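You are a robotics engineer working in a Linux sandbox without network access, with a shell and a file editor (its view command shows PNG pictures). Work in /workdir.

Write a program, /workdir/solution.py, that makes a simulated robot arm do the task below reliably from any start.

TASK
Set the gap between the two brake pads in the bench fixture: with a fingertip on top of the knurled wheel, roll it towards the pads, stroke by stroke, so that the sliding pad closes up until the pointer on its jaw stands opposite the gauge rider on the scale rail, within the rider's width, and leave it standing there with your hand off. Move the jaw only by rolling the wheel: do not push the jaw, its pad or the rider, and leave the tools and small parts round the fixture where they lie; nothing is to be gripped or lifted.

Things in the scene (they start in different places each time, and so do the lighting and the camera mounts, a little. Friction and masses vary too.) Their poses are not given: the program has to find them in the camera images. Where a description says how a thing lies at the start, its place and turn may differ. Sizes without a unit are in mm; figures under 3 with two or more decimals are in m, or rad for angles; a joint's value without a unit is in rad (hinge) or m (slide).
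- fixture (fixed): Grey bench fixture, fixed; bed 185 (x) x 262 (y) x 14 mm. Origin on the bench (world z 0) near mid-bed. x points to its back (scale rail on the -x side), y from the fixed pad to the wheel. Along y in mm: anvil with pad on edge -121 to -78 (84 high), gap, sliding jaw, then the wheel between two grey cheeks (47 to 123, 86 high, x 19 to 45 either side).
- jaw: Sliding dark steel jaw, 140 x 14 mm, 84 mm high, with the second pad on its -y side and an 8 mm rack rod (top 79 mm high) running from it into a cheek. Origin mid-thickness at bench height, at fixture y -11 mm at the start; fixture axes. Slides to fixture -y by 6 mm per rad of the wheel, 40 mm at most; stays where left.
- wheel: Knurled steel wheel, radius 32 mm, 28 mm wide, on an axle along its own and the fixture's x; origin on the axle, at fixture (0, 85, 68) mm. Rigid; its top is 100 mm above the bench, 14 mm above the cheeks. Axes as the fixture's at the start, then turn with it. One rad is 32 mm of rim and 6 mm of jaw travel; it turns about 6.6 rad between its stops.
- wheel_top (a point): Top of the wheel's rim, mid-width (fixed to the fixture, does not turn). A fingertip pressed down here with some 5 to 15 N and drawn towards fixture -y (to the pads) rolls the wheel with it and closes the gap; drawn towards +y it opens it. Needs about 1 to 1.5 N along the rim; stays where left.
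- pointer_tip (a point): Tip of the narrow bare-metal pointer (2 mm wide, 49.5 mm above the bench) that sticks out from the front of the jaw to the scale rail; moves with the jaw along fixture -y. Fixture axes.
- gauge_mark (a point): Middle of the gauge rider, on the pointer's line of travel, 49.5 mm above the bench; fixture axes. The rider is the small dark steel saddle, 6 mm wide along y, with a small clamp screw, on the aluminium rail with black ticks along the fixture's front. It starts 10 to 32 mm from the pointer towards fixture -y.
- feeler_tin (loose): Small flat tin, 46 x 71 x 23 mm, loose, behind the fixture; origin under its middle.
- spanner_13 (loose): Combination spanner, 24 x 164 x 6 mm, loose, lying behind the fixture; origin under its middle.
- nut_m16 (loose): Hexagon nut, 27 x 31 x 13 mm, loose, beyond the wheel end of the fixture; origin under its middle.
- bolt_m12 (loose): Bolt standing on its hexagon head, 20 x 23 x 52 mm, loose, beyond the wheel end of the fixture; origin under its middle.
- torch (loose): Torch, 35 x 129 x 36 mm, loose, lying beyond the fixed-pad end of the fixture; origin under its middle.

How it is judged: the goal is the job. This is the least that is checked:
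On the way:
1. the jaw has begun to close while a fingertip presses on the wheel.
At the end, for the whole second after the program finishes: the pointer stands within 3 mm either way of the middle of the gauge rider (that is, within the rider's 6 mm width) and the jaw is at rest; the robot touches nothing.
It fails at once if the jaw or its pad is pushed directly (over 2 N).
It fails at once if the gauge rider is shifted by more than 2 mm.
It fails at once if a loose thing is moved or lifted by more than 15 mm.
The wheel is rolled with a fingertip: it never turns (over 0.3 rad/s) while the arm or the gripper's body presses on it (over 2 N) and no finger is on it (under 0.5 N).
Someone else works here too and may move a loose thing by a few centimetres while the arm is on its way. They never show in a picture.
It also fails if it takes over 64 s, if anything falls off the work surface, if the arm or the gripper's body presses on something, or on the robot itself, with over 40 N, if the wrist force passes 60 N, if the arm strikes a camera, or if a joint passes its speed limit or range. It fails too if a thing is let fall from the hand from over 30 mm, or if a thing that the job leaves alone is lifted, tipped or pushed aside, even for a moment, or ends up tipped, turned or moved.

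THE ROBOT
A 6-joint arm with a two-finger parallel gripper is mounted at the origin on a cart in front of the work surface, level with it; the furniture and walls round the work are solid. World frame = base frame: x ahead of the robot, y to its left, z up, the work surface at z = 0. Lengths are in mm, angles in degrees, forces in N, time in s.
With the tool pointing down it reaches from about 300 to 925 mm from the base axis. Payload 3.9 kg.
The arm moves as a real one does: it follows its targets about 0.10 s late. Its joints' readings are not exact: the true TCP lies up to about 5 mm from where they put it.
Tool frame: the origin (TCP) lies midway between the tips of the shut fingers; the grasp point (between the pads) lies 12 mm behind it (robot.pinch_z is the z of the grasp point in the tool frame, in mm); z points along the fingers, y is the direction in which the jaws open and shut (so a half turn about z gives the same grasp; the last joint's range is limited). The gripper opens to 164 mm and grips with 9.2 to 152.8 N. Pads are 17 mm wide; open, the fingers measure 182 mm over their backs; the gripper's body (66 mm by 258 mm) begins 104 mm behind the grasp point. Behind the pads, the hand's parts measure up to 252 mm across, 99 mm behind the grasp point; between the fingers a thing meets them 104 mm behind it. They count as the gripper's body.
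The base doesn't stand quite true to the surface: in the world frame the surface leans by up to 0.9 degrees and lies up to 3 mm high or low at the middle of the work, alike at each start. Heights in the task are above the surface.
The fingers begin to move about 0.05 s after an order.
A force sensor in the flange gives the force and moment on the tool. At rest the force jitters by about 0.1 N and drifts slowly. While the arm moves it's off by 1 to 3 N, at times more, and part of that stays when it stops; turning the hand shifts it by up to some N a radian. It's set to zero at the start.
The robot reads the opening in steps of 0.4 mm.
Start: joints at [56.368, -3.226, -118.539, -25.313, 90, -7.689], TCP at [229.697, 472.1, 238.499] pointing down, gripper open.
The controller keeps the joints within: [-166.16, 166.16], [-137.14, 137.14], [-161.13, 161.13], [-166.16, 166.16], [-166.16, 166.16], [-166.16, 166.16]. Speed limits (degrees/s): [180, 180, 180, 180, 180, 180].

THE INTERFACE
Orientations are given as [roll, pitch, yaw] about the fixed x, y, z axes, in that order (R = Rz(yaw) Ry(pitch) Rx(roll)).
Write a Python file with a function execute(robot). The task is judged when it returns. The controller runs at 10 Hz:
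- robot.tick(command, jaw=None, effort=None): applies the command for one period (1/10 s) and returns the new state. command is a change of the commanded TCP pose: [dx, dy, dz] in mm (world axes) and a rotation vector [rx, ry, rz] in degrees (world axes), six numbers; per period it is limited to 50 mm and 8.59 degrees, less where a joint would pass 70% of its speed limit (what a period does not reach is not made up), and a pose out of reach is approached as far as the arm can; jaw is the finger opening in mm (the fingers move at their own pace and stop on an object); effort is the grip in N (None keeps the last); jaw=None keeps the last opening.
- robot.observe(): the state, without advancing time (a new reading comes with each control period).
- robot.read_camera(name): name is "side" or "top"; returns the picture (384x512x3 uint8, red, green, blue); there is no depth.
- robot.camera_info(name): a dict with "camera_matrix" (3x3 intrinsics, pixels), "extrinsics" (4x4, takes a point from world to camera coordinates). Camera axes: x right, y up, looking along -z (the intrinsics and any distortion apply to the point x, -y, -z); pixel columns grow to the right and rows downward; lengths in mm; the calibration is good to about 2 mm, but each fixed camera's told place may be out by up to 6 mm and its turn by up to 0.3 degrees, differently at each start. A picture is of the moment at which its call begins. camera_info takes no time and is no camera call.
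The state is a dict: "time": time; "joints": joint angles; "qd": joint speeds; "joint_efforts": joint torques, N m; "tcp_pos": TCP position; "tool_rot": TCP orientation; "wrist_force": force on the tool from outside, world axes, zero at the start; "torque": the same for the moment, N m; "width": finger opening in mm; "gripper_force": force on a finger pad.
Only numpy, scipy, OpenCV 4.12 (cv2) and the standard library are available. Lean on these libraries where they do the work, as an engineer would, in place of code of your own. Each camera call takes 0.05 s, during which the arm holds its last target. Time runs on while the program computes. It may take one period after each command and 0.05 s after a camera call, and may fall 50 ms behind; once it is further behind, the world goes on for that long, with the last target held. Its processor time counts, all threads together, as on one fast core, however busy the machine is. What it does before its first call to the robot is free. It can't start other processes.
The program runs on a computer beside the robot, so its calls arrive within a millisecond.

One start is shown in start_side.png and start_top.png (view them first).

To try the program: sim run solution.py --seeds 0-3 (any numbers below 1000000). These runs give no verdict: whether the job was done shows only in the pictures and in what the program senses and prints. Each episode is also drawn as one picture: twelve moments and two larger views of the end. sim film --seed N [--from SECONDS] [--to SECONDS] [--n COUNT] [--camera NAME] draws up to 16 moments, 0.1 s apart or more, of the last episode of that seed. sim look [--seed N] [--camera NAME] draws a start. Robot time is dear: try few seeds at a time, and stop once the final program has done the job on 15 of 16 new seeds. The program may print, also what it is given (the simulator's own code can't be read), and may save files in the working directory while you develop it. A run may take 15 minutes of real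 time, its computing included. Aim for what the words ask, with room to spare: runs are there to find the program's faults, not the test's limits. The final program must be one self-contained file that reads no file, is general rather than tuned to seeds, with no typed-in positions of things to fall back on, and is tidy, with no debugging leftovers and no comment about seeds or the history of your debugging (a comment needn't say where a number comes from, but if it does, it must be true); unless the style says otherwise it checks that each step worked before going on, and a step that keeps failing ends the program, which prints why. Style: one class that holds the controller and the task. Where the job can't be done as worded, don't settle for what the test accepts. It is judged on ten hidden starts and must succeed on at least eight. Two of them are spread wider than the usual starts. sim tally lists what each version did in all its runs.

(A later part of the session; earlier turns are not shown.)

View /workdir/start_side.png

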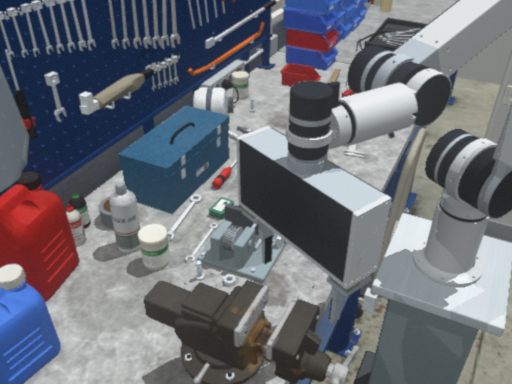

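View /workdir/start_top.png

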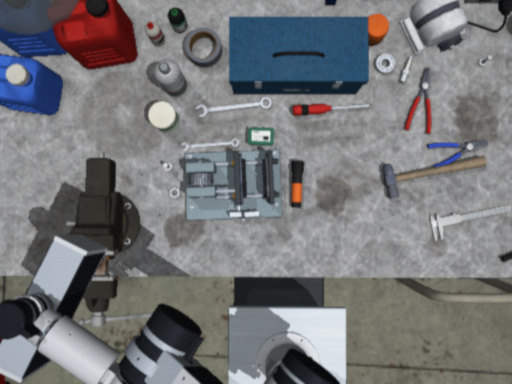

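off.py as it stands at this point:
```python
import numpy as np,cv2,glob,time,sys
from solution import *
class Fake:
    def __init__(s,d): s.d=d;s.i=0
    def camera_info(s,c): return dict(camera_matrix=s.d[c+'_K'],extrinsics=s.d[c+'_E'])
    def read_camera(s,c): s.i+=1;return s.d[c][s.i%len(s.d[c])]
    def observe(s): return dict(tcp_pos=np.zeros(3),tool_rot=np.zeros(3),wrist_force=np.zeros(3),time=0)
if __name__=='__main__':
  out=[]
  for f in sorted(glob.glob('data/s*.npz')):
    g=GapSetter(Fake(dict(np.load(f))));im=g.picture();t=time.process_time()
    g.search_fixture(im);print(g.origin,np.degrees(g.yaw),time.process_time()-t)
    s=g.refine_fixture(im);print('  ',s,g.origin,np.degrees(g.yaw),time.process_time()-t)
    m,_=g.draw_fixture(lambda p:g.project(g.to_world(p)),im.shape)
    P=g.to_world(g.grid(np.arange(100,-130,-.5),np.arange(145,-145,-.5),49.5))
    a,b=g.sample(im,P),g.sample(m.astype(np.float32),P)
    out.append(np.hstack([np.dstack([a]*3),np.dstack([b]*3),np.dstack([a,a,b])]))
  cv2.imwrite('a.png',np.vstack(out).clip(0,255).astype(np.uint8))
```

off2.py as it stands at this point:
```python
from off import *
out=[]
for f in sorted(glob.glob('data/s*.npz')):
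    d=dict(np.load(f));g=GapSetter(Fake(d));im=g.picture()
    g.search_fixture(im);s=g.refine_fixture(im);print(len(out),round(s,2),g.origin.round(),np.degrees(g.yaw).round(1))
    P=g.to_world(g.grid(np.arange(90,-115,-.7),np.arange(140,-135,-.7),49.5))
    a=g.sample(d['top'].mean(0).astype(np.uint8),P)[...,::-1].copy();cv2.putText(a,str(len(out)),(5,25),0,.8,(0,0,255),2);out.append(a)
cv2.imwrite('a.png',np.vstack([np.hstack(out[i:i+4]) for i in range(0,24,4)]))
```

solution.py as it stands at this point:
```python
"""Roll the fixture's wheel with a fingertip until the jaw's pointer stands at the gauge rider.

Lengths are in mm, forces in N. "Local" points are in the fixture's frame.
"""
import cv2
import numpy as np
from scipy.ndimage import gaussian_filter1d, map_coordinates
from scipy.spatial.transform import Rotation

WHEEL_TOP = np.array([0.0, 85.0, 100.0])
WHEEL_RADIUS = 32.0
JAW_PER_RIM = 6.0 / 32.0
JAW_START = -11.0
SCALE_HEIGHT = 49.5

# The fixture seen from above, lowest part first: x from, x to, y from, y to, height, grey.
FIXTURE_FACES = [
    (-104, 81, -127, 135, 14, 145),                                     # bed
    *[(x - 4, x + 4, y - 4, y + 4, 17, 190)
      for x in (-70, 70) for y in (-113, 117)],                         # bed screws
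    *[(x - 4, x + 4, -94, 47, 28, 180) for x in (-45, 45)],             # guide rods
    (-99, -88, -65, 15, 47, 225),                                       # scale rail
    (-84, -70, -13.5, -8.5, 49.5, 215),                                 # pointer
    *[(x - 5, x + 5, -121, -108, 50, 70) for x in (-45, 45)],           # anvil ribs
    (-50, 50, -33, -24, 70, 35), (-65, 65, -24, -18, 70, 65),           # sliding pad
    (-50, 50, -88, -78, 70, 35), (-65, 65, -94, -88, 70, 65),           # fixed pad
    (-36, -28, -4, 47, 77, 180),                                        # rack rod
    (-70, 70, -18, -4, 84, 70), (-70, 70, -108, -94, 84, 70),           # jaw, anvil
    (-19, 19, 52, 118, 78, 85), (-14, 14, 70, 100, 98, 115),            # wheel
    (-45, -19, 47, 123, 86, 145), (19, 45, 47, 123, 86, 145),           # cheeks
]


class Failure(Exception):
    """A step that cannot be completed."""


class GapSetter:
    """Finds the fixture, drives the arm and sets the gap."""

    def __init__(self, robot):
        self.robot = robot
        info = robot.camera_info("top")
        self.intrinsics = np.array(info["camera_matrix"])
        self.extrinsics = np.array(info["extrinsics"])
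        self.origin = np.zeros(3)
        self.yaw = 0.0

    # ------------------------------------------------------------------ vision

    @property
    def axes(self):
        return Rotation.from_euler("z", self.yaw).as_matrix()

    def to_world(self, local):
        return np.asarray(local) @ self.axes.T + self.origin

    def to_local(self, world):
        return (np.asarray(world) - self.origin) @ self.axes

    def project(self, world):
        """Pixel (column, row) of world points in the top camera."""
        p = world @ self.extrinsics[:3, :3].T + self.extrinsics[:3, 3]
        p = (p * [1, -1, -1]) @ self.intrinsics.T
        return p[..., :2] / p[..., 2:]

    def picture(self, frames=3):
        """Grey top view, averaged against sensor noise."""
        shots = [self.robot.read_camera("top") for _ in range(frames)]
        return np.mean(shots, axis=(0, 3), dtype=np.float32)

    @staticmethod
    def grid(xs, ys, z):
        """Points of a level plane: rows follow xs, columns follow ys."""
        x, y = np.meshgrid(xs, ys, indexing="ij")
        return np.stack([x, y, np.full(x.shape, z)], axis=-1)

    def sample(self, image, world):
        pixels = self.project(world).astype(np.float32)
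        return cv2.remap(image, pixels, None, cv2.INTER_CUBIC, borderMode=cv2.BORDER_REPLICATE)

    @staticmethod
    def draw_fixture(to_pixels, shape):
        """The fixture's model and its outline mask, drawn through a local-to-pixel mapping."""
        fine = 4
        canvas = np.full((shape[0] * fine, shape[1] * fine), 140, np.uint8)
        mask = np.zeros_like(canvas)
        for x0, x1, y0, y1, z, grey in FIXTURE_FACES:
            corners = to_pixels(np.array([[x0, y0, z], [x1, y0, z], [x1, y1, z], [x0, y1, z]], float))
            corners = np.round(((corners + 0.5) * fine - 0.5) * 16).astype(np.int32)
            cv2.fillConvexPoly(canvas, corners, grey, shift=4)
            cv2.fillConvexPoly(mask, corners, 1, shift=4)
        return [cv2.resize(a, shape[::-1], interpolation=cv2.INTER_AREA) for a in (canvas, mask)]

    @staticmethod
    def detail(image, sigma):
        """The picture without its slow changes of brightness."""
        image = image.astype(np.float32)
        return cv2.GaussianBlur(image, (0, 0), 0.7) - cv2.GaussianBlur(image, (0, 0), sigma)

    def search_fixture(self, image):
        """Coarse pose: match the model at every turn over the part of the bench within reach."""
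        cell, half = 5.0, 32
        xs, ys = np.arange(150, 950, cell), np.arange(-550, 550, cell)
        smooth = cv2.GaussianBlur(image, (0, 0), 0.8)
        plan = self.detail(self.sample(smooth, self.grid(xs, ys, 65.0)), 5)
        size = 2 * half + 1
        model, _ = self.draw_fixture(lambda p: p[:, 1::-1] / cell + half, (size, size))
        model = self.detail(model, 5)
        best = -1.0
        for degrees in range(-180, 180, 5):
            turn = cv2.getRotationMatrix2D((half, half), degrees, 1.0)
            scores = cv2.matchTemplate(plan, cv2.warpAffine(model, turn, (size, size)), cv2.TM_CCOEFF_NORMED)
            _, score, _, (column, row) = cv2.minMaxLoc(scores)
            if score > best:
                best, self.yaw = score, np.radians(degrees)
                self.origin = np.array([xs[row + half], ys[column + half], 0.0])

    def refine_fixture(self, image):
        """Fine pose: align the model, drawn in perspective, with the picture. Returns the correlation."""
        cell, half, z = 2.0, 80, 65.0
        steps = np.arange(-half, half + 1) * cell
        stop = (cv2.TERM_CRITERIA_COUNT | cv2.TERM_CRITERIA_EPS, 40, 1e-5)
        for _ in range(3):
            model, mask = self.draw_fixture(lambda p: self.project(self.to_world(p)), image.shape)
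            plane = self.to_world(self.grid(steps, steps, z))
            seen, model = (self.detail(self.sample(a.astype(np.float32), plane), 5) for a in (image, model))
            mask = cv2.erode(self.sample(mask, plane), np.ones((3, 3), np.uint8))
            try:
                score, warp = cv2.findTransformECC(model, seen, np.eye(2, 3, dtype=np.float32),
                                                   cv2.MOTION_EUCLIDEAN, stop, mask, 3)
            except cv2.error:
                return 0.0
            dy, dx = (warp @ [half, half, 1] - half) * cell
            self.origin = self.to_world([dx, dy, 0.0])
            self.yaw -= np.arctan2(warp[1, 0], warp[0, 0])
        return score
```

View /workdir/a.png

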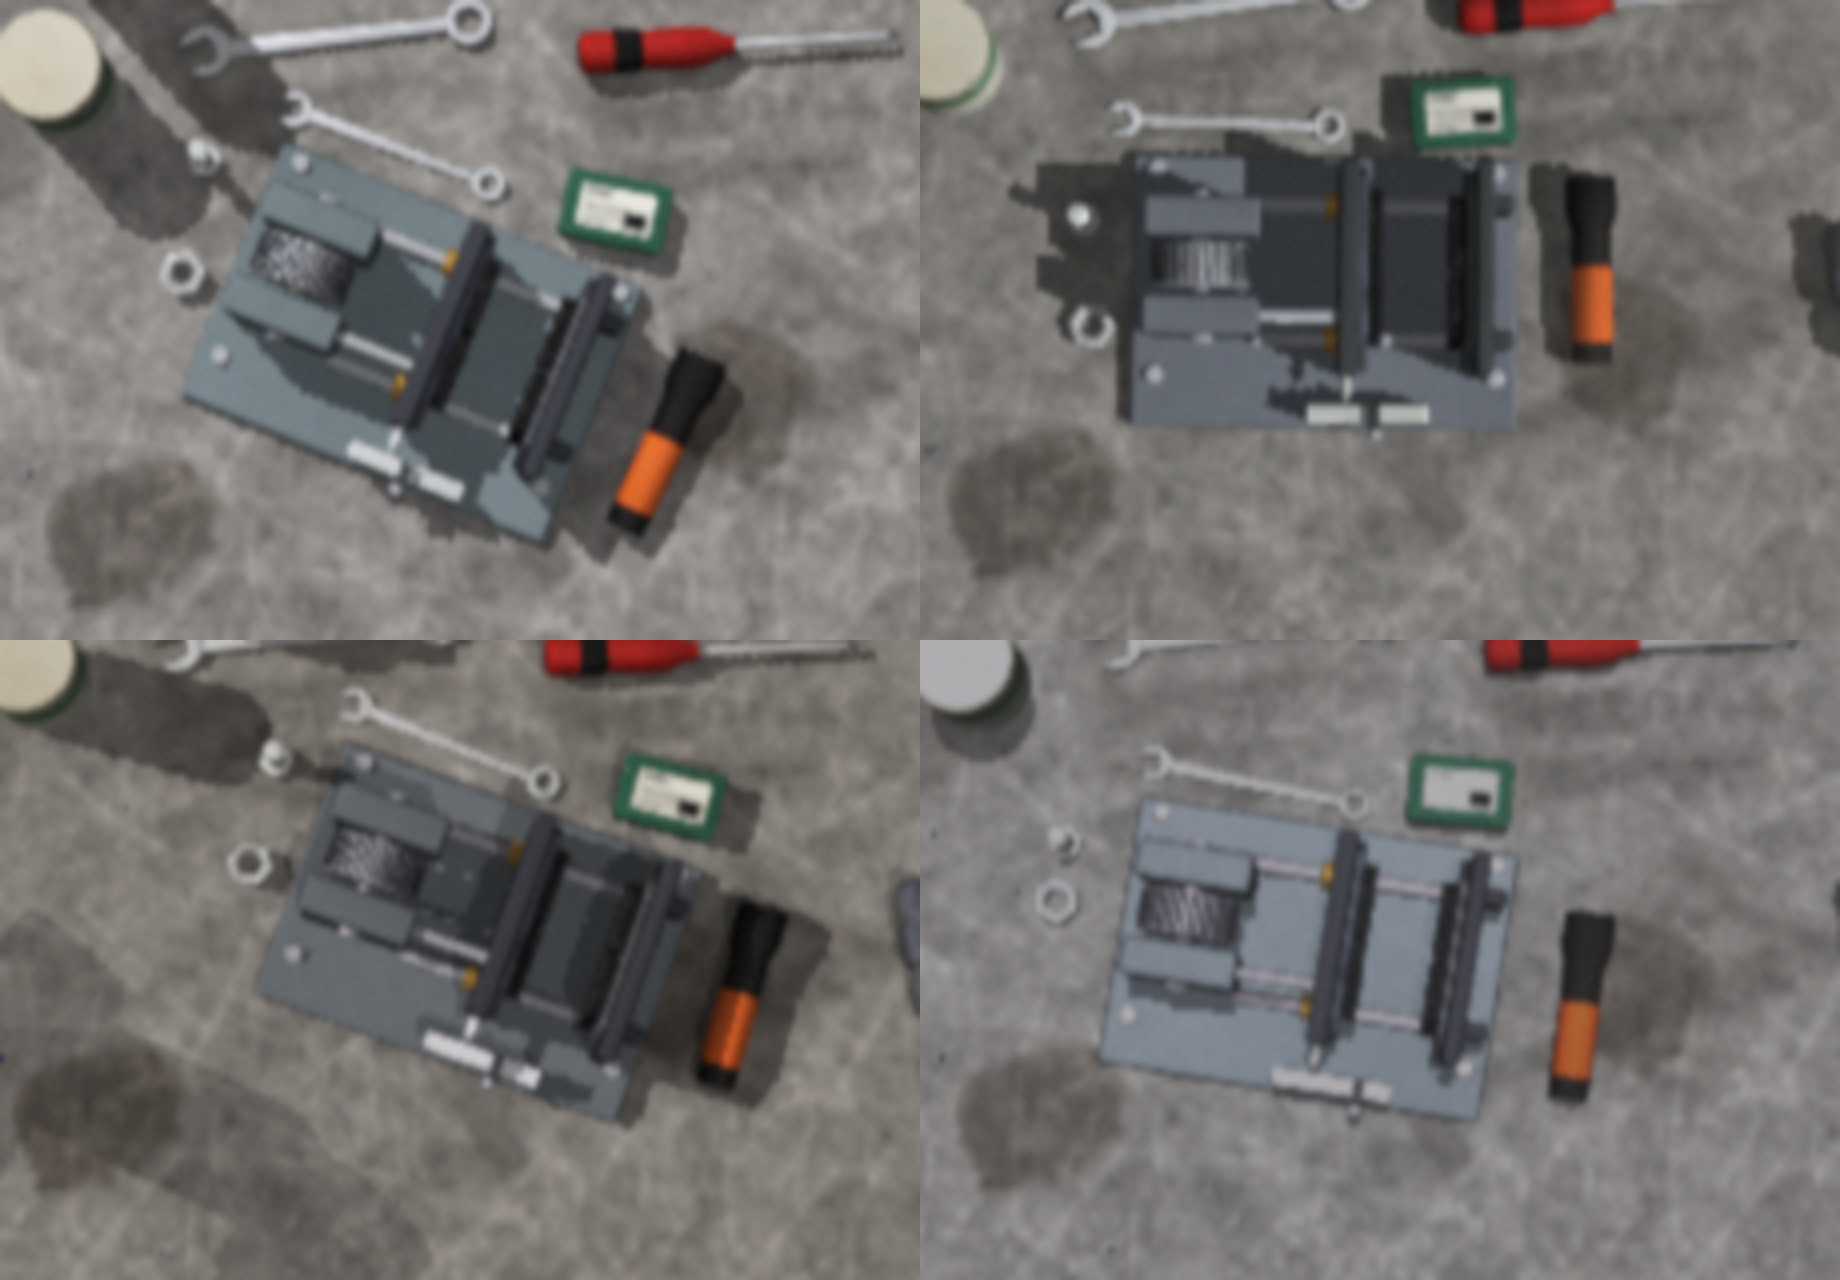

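```bash
cd /workdir; cat > solution.py <<'E'
"""Roll the fixture's wheel with a fingertip until the jaw's pointer stands at the gauge rider.

Lengths are in mm, forces in N. "Local" points are in the fixture's frame.
"""
import cv2
import numpy as np
from scipy.ndimage import gaussian_filter1d, map_coordinates
from scipy.optimize import minimize
from scipy.spatial.transform import Rotation

WHEEL_TOP = np.array([0.0, 85.0, 100.0])
WHEEL_RADIUS = 32.0
JAW_PER_RIM = 6.0 / 32.0
JAW_START = -11.0
SCALE_HEIGHT = 49.5

# The fixture at the start as seen from above, lowest face first:
# x from, x to, y from, y to, height, colour.
PAINT, BRIGHT, STEEL, PAD, BRASS = (145,) * 3, (225,) * 3, (70,) * 3, (35,) * 3, (190, 140, 50)
FIXTURE_FACES = [
    (-104, 81, -127, 135, 14, PAINT),                                   # bed
    *[(x - 4, x + 4, y - 4, y + 4, 17, BRIGHT)
      for x in (-70, 70) for y in (-113, 117)],                         # bed screws
    *[(x - 3, x + 3, -94, 47, 28, (190,) * 3) for x in (-45, 45)],      # guide rods
    *[(x - 7, x + 7, -4, 3, 30, BRASS) for x in (-45, 45)],             # bushes
    (-99, -88, -65, 15, 47, BRIGHT),                                    # scale rail
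    (-84, -70, -13.5, -8.5, 49.5, BRIGHT),                              # pointer
    *[(x - 5, x + 5, -121, -108, 50, STEEL) for x in (-45, 45)],        # anvil ribs
    (-50, 50, -33, -24, 70, PAD), (-65, 65, -24, -18, 70, STEEL),       # sliding pad
    (-50, 50, -88, -78, 70, PAD), (-65, 65, -94, -88, 70, STEEL),       # fixed pad
    (-35, -29, -4, 47, 77, (200,) * 3),                                 # rack rod
    (-70, 70, -18, -4, 84, STEEL), (-70, 70, -108, -94, 84, STEEL),     # jaw, anvil
    (-19, 19, 52, 118, 78, (85,) * 3), (-13, 13, 77, 93, 99, (125,) * 3),   # wheel
    (-45, -19, 47, 123, 86, PAINT), (19, 45, 47, 123, 86, PAINT),       # cheeks
]


class Failure(Exception):
    """A step that cannot be completed."""


class GapSetter:
    """Finds the fixture, drives the arm and sets the gap."""

    def __init__(self, robot):
        self.robot = robot
        info = robot.camera_info("top")
        self.intrinsics = np.array(info["camera_matrix"])
        self.extrinsics = np.array(info["extrinsics"])
        self.origin = np.zeros(3)
        self.yaw = 0.0

    # ------------------------------------------------------------------ vision

    @property
    def axes(self):
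        return Rotation.from_euler("z", self.yaw).as_matrix()

    def to_world(self, local):
        return np.asarray(local) @ self.axes.T + self.origin

    def to_local(self, world):
        return (np.asarray(world) - self.origin) @ self.axes

    def project(self, world):
        """Pixel (column, row) of world points in the top camera."""
        p = world @ self.extrinsics[:3, :3].T + self.extrinsics[:3, 3]
        p = (p * [1, -1, -1]) @ self.intrinsics.T
        return p[..., :2] / p[..., 2:]

    def picture(self, frames=3):
        """The top view, averaged against sensor noise."""
        return np.mean([self.robot.read_camera("top") for _ in range(frames)], axis=0, dtype=np.float32)

    @staticmethod
    def grid(xs, ys, z):
        """Points of a level plane: rows follow xs, columns follow ys."""
        x, y = np.meshgrid(xs, ys, indexing="ij")
        return np.stack([x, y, np.full(x.shape, z)], axis=-1)

    def sample(self, image, world):
        pixels = self.project(world).astype(np.float32)
        return cv2.remap(image, pixels, None, cv2.INTER_CUBIC, borderMode=cv2.BORDER_REPLICATE)

    def draw_fixture(self, shape):
        """The fixture's model at its present pose as the top camera would see it."""
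        fine = 4
        canvas = np.full((shape[0] * fine, shape[1] * fine, 3), PAINT[0], np.uint8)
        for x0, x1, y0, y1, z, colour in FIXTURE_FACES:
            corners = self.project(self.to_world([[x0, y0, z], [x1, y0, z], [x1, y1, z], [x0, y1, z]]))
            corners = np.round(((corners + 0.5) * fine - 0.5) * 16).astype(np.int32)
            cv2.fillConvexPoly(canvas, corners, colour, shift=4)
        canvas = cv2.resize(canvas, shape[1::-1], interpolation=cv2.INTER_AREA)
        return cv2.GaussianBlur(canvas.astype(np.float32), (0, 0), 0.6)

    @staticmethod
    def features(image):
        """Three maps that shadows change little: narrow bright parts, brass, and fine shading."""
        light = np.log(image + 15.0)
        grey = light.mean(axis=2)
        disc = cv2.getStructuringElement(cv2.MORPH_ELLIPSE, (7, 7))
        narrow = np.minimum(cv2.morphologyEx(grey, cv2.MORPH_TOPHAT, disc), 0.5)
        yellow = np.minimum(light[..., 0], light[..., 1]) - light[..., 2]
        brass = np.minimum(cv2.morphologyEx(yellow, cv2.MORPH_TOPHAT, disc), 0.6)
        shading = np.clip(grey - cv2.GaussianBlur(grey, (0, 0), 4), -0.3, 0.3)
        return cv2.GaussianBlur(np.dstack([narrow, 1.5 * brass, 0.4 * shading]), (0, 0), 0.8)

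    def search_fixture(self, seen, count=4):
        """Coarse poses, best first: the model is matched at every turn over the bench within reach."""
        cell, half, z = 4.0, 36, 45.0
        xs, ys = np.arange(150, 950, cell), np.arange(-550, 550, cell)
        plan = self.sample(seen, self.grid(xs, ys, z))
        self.origin, self.yaw = np.array([xs.mean(), ys.mean(), 0.0]), 0.0
        model = self.features(self.draw_fixture(seen.shape))
        steps = np.arange(-half, half + 1) * cell
        model = self.sample(model, self.to_world(self.grid(steps, steps, z)))
        found = []
        for degrees in range(-180, 180, 4):
            turned = cv2.warpAffine(model, cv2.getRotationMatrix2D((half, half), degrees, 1.0), model.shape[:2])
            _, score, _, (column, row) = cv2.minMaxLoc(cv2.matchTemplate(plan, turned, cv2.TM_CCOEFF_NORMED))
            found.append((score, xs[row + half], ys[column + half], np.radians(degrees)))
        return [pose for _, *pose in sorted(found, reverse=True)[:count]]

    def refine_fixture(self, seen, pose):
        """Align the model, drawn in perspective, with the picture. Returns correlation and pose."""
        local = self.grid(np.arange(-103, 81, 2.5), np.arange(-125, 134, 2.5), 45.0)
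        lever = np.array([1.0, 1.0, 100.0])

        def view(maps, scaled):
            x, y, self.yaw = scaled / lever
            self.origin = np.array([x, y, 0.0])
            patch = self.sample(maps, self.to_world(local))
            patch = (patch - patch.mean(axis=(0, 1))).ravel()
            return patch / (np.linalg.norm(patch) + 1e-9)

        scaled = pose * lever
        for _ in range(2):
            view(seen, scaled)
            model = view(self.features(self.draw_fixture(seen.shape)), scaled)
            simplex = scaled + np.vstack([np.zeros(3), 2 * np.eye(3)])
            fit = minimize(lambda p: -view(seen, p) @ model, scaled, method="Nelder-Mead",
                           options={"initial_simplex": simplex, "xatol": 0.1, "fatol": 1e-3})
            scaled = fit.x
        return -fit.fun, *(scaled / lever)

    def find_fixture(self, image):
        seen = self.features(image)
        r=[self.refine_fixture(seen, np.array(pose)) for pose in self.search_fixture(seen)]
        self.dbg=r
        score, x, y, self.yaw = max(r)
        self.origin = np.array([x, y, 0.0])
        return score
E
cat > off2.py <<'E'
from off import *
out=[];import pickle;poses=[]
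for f in sorted(glob.glob('data/s*.npz')):
    d=dict(np.load(f));g=GapSetter(Fake(d));im=g.picture();t=time.process_time()
    s=g.find_fixture(im);print(len(out),round(s,2),g.origin.round(),np.degrees(g.yaw).round(1),round(time.process_time()-t,2),[(round(float(r[0]),2),round(np.degrees(r[3]))) for r in g.dbg]);poses.append((g.origin,g.yaw))
    P=g.to_world(g.grid(np.arange(-30,-120,-.25),np.arange(25,-75,-.25),49.5))
    a=g.sample(im,P).clip(0,255).astype(np.uint8)[...,::-1].copy();cv2.putText(a,str(len(out)),(5,25),0,.8,(0,0,255),2);a[::8,144]=(0,0,255);out.append(a)
pickle.dump(poses,open('poses.pk','wb'))
cv2.imwrite('a.png',np.vstack([np.hstack(out[i:i+5]) for i in range(0,20,5)]+[np.hstack(out[20:24]+[out[0]*0])]))
E
python3 off2.py
```

View /workdir/a.png

```text
0 0.77 [497.  40.   0.] -22.8 1.24 [(0.77, -23), (0.77, -23), (0.77, -23), (0.77, -23)]
1 0.76 [492.  57.   0.] 0.4 1.22 [(0.76, 0), (0.76, 0), (0.76, 0), (0.76, 0)]
2 0.71 [481.  84.   0.] 15.1 1.59 [(0.71, 15), (0.71, 15), (0.71, 15), (0.71, 15)]
3 0.63 [510.  58.   0.] -19.8 1.62 [(0.63, -20), (0.63, -20), (0.63, -20), (0.63, -20)]
4 0.73 [488.  57.   0.] -20.3 1.51 [(0.73, -20), (0.73, -20), (0.73, -20), (0.73, -20)]
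5 0.74 [486. 116.   0.] -14.0 1.22 [(0.74, -14), (0.74, -14), (0.74, -14), (0.74, -14)]
6 0.68 [486.  94.   0.] -8.1 1.36 [(0.68, -8), (0.68, -8), (0.68, -8), (0.68, -8)]
7 0.69 [502.  33.   0.] -11.9 1.24 [(0.69, -12), (0.69, -12), (0.69, -12), (0.69, -12)]
8 0.75 [503. 143.   0.] 8.2 1.36 [(0.74, 8), (0.74, 8), (0.75, 8), (0.75, 8)]
9 0.7 [482.  38.   0.] 4.3 1.2 [(0.7, 4), (0.69, 4), (0.7, 4), (0.69, 4)]
10 0.67 [500. -27.   0.] 8.0 1.31 [(0.67, 8), (0.67, 8), (0.67, 8), (0.67, 8)]
11 0.73 [494.  87.   0.] -22.0 1.12 [(0.73, -22), (0.73, -22), (0.72, -22), (0.72, -22)]
12 0.7 [451. 177.   0.] -16.2 1.2 [(0.7, -16), (0.7, -16), (0.7, -16), (0.7, -16)]
13 0.78 [509.  74.   0.] -12.5 1.21 [(0.78, -12), (0.78, -13), (0.78, -13), (0.78, -13)]
14 0.65 [488. -31.   0.] 11.8 1.46 [(0.65, 12), (0.65, 12), (0.65, 12), (0.65, 12)]
15 0.69 [482. 117.   0.] -21.2 1.47 [(0.69, -21), (0.69, -21), (0.69, -21), (0.69, -21)]
16 0.74 [516.  73.   0.] -9.0 1.47 [(0.73, -9), (0.73, -9), (0.74, -9), (0.74, -9)]
17 0.64 [486. -56.   0.] -8.3 1.36 [(0.64, -8), (0.64, -8), (0.64, -8), (0.64, -8)]
18 0.83 [482.  53.   0.] -19.7 1.41 [(0.83, -20), (0.83, -20), (0.83, -20), (0.83, -20)]
19 0.79 [475. 133.   0.] -20.4 1.44 [(0.79, -20), (0.79, -20), (0.79, -20), (0.79, -20)]
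20 0.63 [510.  71.   0.] -1.8 1.63 [(0.63, -2), (0.62, -2), (0.63, -2), (0.62, -2)]
21 0.65 [513.  29.   0.] -19.4 1.43 [(0.65, -19), (0.65, -20), (0.65, -20), (0.65, -20)]
22 0.68 [481. -31.   0.] 3.1 1.15 [(0.68, 3), (0.68, 3), (0.68, 3), (0.68, 3)]
23 0.73 [507.  15.   0.] -18.8 1.16 [(0.73, -19), (0.72, -19), (0.72, -19), (0.73, -19)]
```

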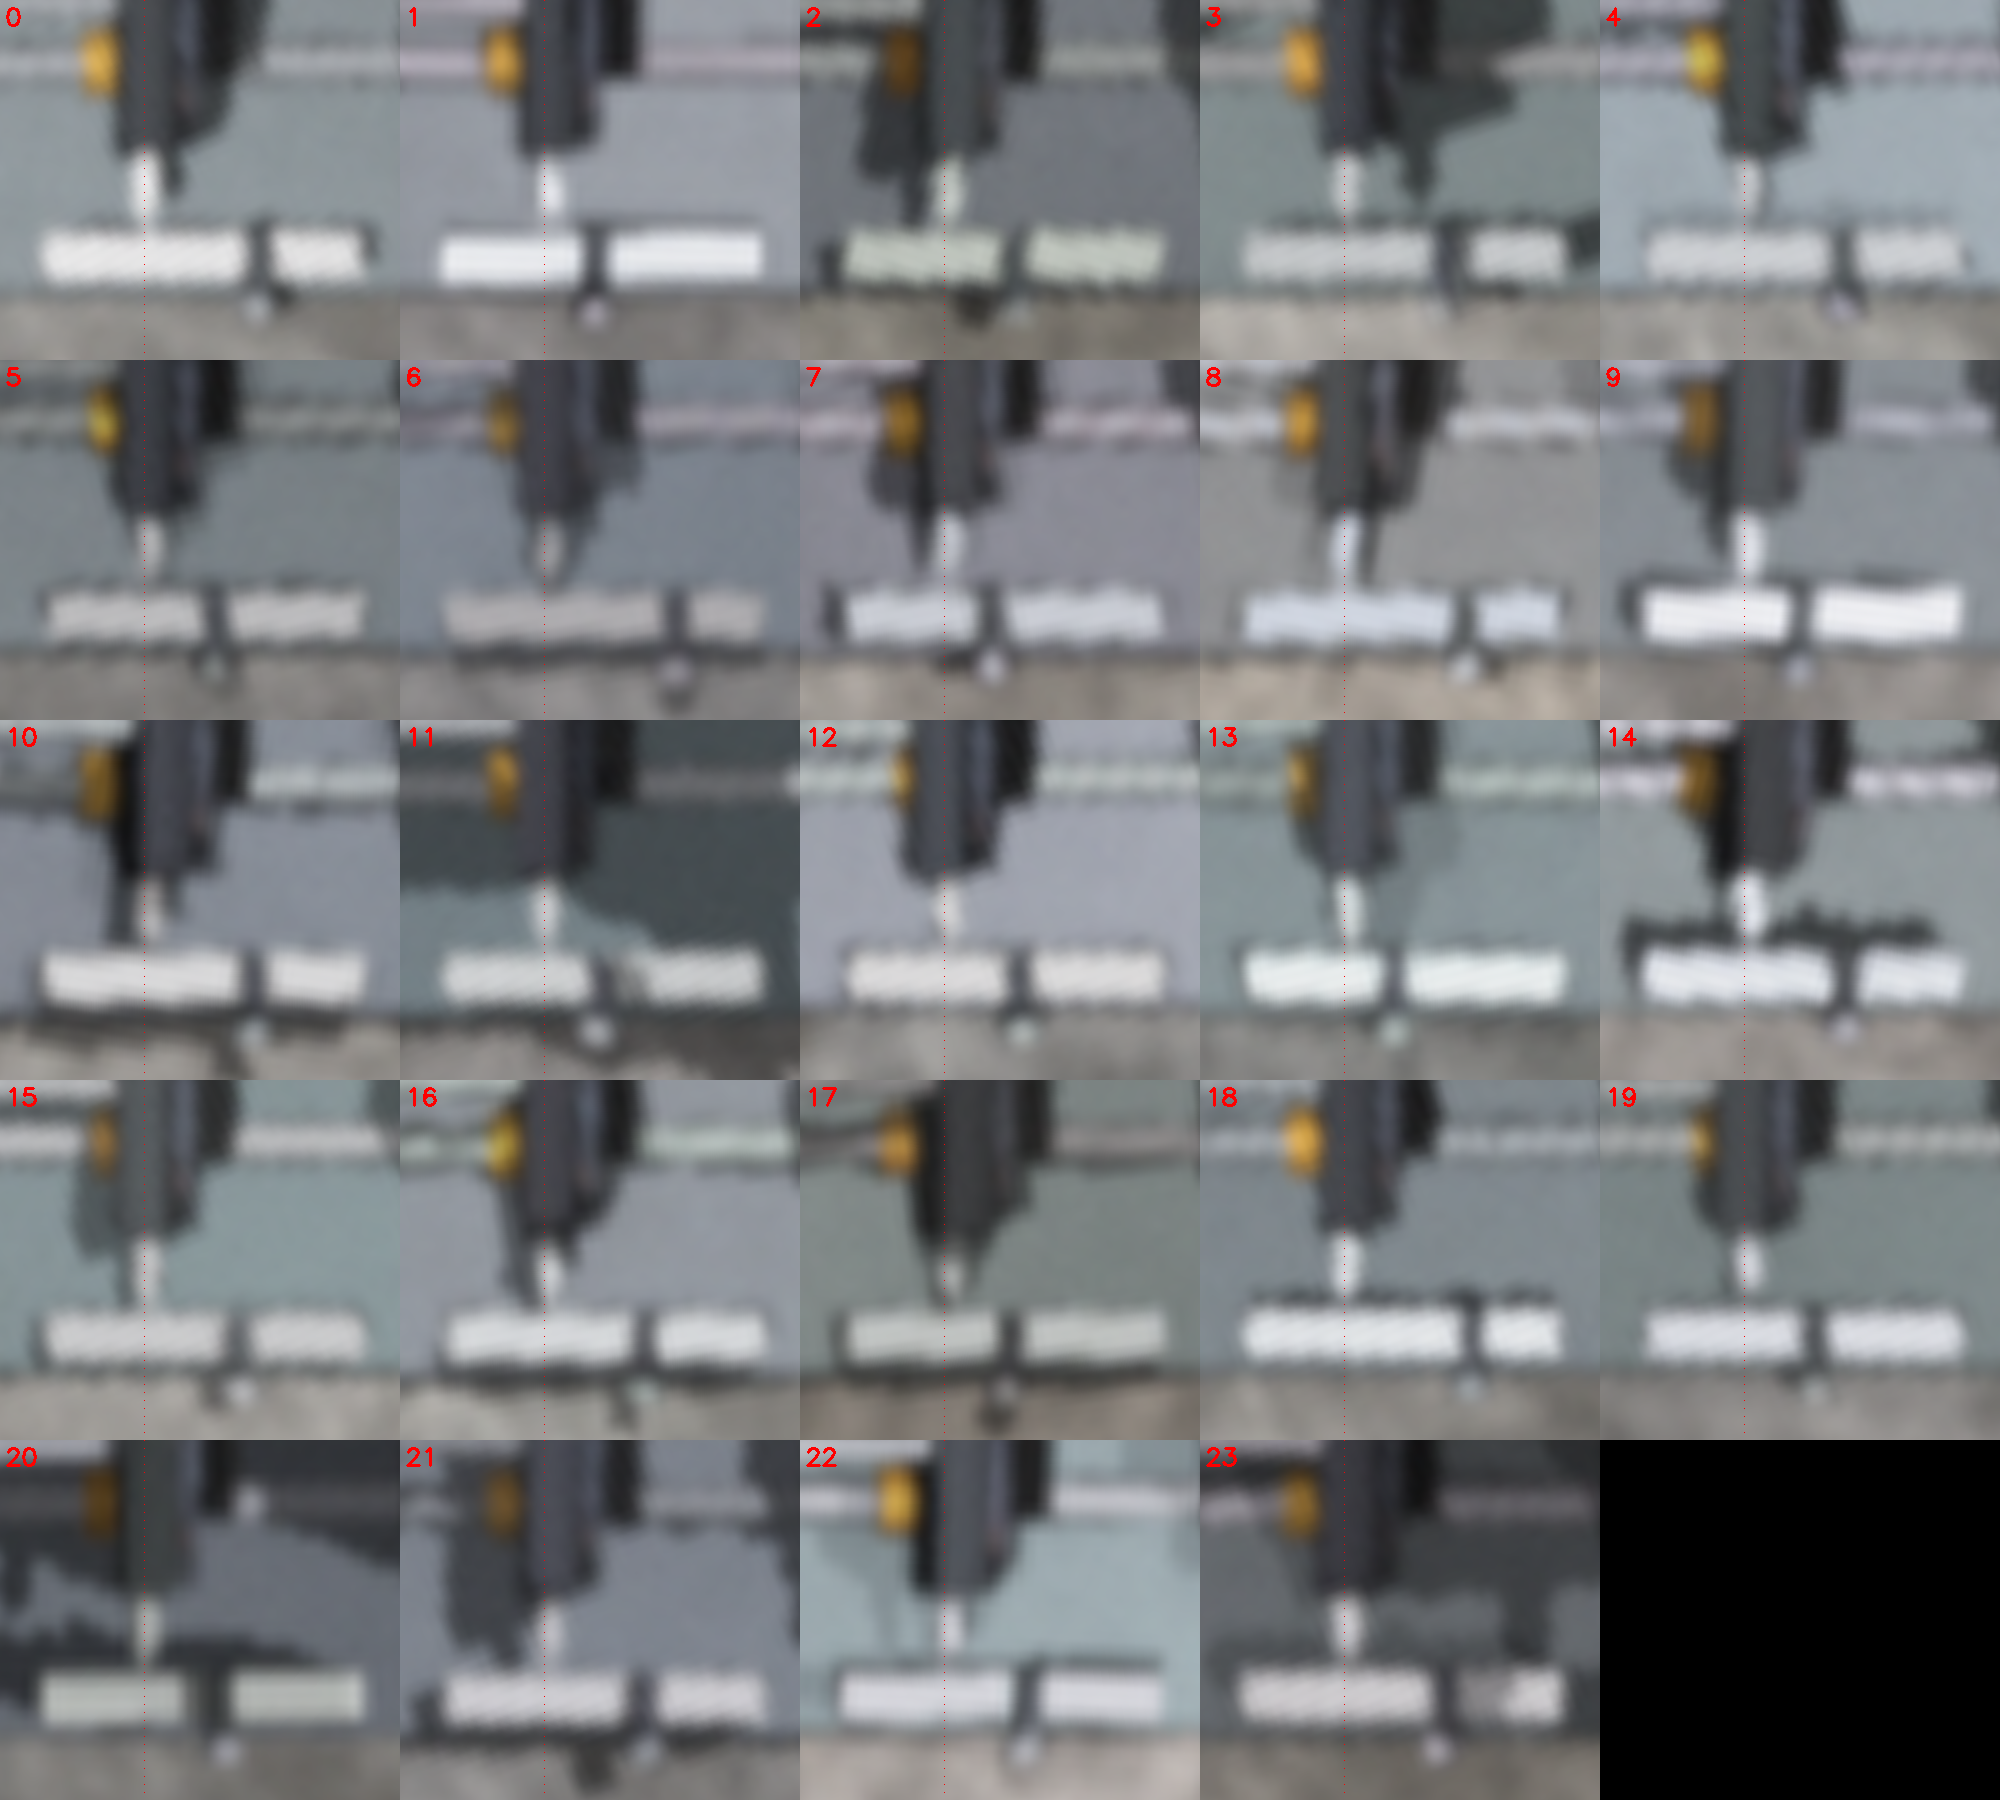

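```bash
cd /workdir; python3 - <<'E'
s=open('solution.py').read()
i=s.index('    def find_fixture')
s=s[:i]+'''    def find_fixture(self, image):
        seen = self.features(image)
        score, x, y, self.yaw = max(self.refine_fixture(seen, np.array(pose))
                                    for pose in self.search_fixture(seen))
        self.origin = np.array([x, y, 0.0])
        return score

    def profile(self, image, x_from, x_to, z=SCALE_HEIGHT):
        """Mean of a picture across a strip of the fixture, at each local y of SCALE_YS."""
        strip = self.grid(np.linspace(x_from, x_to, 9), SCALE_YS, z)
        return self.sample(image, self.to_world(strip)).mean(axis=0)

    @staticmethod
    def ridge(profile, reach):
        """How far a profile stands above its values `reach` mm to either side."""
        before, after = (np.interp(SCALE_YS + d, SCALE_YS, profile) for d in (-reach, reach))
        return profile - (before + after) / 2 - abs(before - after) / 4

    @staticmethod
    def best_between(score, low, high):
        """Index of the highest score with local y from low to high."""
        return int(np.argmax(np.where((SCALE_YS >= low) & (SCALE_YS <= high), score, -np.inf)))

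    def find_rider(self, image):
        """Local y of the rider, the dark notch in the bright rail; None if it does not show."""
        grey = image.mean(axis=2)
        rail = self.profile(grey, -96.5, -90.5)
        darkness = -gaussian_filter1d(np.log(rail), 1.2 / SCALE_STEP)
        middle = self.best_between(darkness, JAW_START - 36, JAW_START - 6)
        lit = np.percentile(rail[(SCALE_YS > -60) & (SCALE_YS < 10)], 75)
        if rail[middle] > 0.75 * lit:
            return None
        bright = SCALE_YS[rail > (lit + rail[middle]) / 2]
        low = bright[bright < SCALE_YS[middle]].max(initial=SCALE_YS[0]) + RIDER_WIDTH / 2
        high = bright[bright > SCALE_YS[middle]].min(initial=SCALE_YS[-1]) - RIDER_WIDTH / 2
        screw = self.ridge(np.log(self.profile(grey, -109.5, -105.5)), 5.0)
        self.dbg=(rail,screw,darkness,low,high,SCALE_YS[middle])
        if high - low < 2 * SCALE_STEP:
            return (low + high) / 2
        # A shadow widens the notch: the rider is the darkest part that has the clamp screw in front.
        return SCALE_YS[self.best_between(darkness + screw, low, high)]

    def find_bushes(self, image):
        """Local y of the jaw's two brass bushes; None if they do not show."""
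        brass = np.ascontiguousarray(self.features(image)[..., 1])
        strength = sum(self.profile(brass, x - 4, x + 4, 30.0) for x in (-45, 45)) / 2
        peak = self.best_between(strength, -46, 6)
        if strength[peak] < 0.1:
            return None
        weights = np.maximum(strength - strength[peak] / 2, 0) * (abs(SCALE_YS - SCALE_YS[peak]) < 8)
        self.dbg2=strength[peak]
        return np.average(SCALE_YS, weights=weights)

    def find_pointer(self, image, near):
        """Local y of the pointer, a bright line close to y = near; None if it does not show."""
        line = self.ridge(np.log(self.profile(image.mean(axis=2), -83, -76)), 4.0)
        peak = self.best_between(line, near - 4, near + 4)
        self.dbg3=line[peak]
        if line[peak] < 0.08:
            return None
        weights = np.maximum(line - line[peak] / 2, 0) * (abs(SCALE_YS - SCALE_YS[peak]) < 4)
        return np.average(SCALE_YS, weights=weights)
'''
s=s.replace('SCALE_HEIGHT = 49.5\n','SCALE_HEIGHT = 49.5\nRIDER_WIDTH = 6.0\nSCALE_STEP = 0.1\nSCALE_YS = np.arange(-75.0, 25.0, SCALE_STEP)\n')
open('solution.py','w').write(s)
E
cat > off3.py <<'E'
from off import *
import pickle;poses=pickle.load(open('poses.pk','rb'));out=[]
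for f,p in zip(sorted(glob.glob('data/s*.npz')),poses):
    d=dict(np.load(f));g=GapSetter(Fake(d));im=g.picture();g.origin,g.yaw=p
    r=g.find_rider(im);b=g.find_bushes(im);q=g.find_pointer(im,-11);rail,screw,dark,lo,hi,mid=g.dbg
    lit=np.percentile(rail[150:850],75);e=SCALE_YS[rail>(lit+rail[-40])/2].max()
    print(len(out),'rider %.1f slack %.1f  r-mid %.1f r-centre %.1f| bush %.1f (%.2f) ptr %.1f (%.2f) railend-ptr %.1f'%(r,hi-lo,r-mid,r-(lo+hi)/2,b,g.dbg2,q,g.dbg3,e-q))
    P=g.to_world(g.grid(np.arange(-60,-120,-.2),np.arange(10,-70,-.2),49.5))
    a=g.sample(im,P).clip(0,255).astype(np.uint8)[...,::-1].copy();cv2.putText(a,str(len(out)),(5,25),0,.8,(0,0,255),2)
    a[40:130:3,round((10-q)*5)]=(0,0,255)
    for k in (-3,3):a[120:260:3,round((10-r+k)*5)]=(0,0,255)
    pl=np.full((120,400,3),255,np.uint8)
    for v,c in ((rail/2.2,(0,0,0)),(screw*100+40,(255,0,0))): cv2.polylines(pl,[np.c_[(10-SCALE_YS)*5,120-v].astype(np.int32)],0,c)
    out.append(np.vstack([a,pl]))
cv2.imwrite('a.png',np.vstack([np.hstack(out[i:i+5]) for i in range(0,20,5)]+[np.hstack(out[20:24]+[out[0]*0])]))
E
python3 off3.py
```

View /workdir/a.png

```text
0 rider -39.6 slack 1.2  r-mid 0.3 r-centre 0.3| bush -0.8 (0.84) ptr -11.2 (0.28) railend-ptr 25.5
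1 rider -23.8 slack 0.7  r-mid -0.1 r-centre -0.0| bush -1.9 (0.83) ptr -12.7 (0.25) railend-ptr 27.4
2 rider -28.6 slack 1.3  r-mid -0.4 r-centre -0.2| bush -1.5 (0.74) ptr -12.2 (0.33) railend-ptr 25.3
3 rider -36.0 slack 3.8  r-mid 1.3 r-centre 1.7| bush -0.8 (0.81) ptr -11.4 (0.24) railend-ptr 25.2
4 rider -35.6 slack 1.1  r-mid 0.1 r-centre 0.0| bush -1.7 (0.85) ptr -11.5 (0.15) railend-ptr 23.4
5 rider -28.7 slack 1.0  r-mid 0.1 r-centre 0.1| bush -0.8 (0.80) ptr -12.3 (0.23) railend-ptr 23.9
6 rider -43.7 slack 1.1  r-mid 0.1 r-centre 0.1| bush -0.7 (0.65) ptr -12.1 (0.25) railend-ptr 25.3
7 rider -22.9 slack 1.6  r-mid -0.3 r-centre -0.2| bush -2.0 (0.82) ptr -12.0 (0.23) railend-ptr 24.5
8 rider -41.3 slack 0.7  r-mid -0.1 r-centre -0.1| bush -0.5 (0.79) ptr -10.9 (0.35) railend-ptr 23.9
9 rider -25.1 slack 0.5  r-mid 0.1 r-centre 0.1| bush -1.8 (0.71) ptr -12.2 (0.32) railend-ptr 25.6
10 rider -38.4 slack 1.5  r-mid -0.2 r-centre -0.1| bush -2.6 (0.86) ptr -12.5 (0.33) railend-ptr 25.6
11 rider -25.1 slack 6.3  r-mid 1.1 r-centre 3.0| bush -0.3 (0.75) ptr -11.4 (0.28) railend-ptr 25.4
12 rider -30.1 slack 1.1  r-mid -0.4 r-centre -0.4| bush 0.6 (0.52) ptr -12.4 (0.17) railend-ptr 24.0
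13 rider -23.5 slack 0.5  r-mid -0.1 r-centre -0.1| bush -0.9 (0.67) ptr -12.4 (0.36) railend-ptr 25.4
14 rider -36.4 slack 1.3  r-mid -0.2 r-centre -0.1| bush -2.7 (0.79) ptr -12.9 (0.40) railend-ptr 26.3
15 rider -34.8 slack 1.6  r-mid -0.7 r-centre -0.6| bush 0.0 (0.52) ptr -11.8 (0.27) railend-ptr 24.0
16 rider -35.9 slack 0.7  r-mid 0.1 r-centre 0.0| bush -1.5 (0.81) ptr -12.5 (0.36) railend-ptr 24.4
17 rider -27.3 slack 1.0  r-mid 0.2 r-centre 0.3| bush -2.6 (0.76) ptr -12.9 (0.34) railend-ptr 24.6
18 rider -42.8 slack 0.2  r-mid 0.0 r-centre 0.0| bush -1.3 (0.84) ptr -11.3 (0.34) railend-ptr 24.9
19 rider -28.6 slack 1.1  r-mid -0.1 r-centre -0.1| bush -0.0 (0.53) ptr -12.4 (0.30) railend-ptr 25.0
20 rider -29.8 slack 5.6  r-mid -1.6 r-centre -2.7| bush -1.1 (0.72) ptr -11.8 (0.44) railend-ptr 26.4
21 rider -36.2 slack 2.6  r-mid -1.1 r-centre -1.0| bush -1.3 (0.64) ptr -12.7 (0.24) railend-ptr 25.9
22 rider -31.5 slack 1.2  r-mid -0.1 r-centre 0.0| bush -2.3 (0.87) ptr -12.6 (0.24) railend-ptr 26.5
23 rider -35.7 slack 8.3  r-mid 1.0 r-centre 4.0| bush -0.9 (0.74) ptr -11.7 (0.39) railend-ptr 26.2
```

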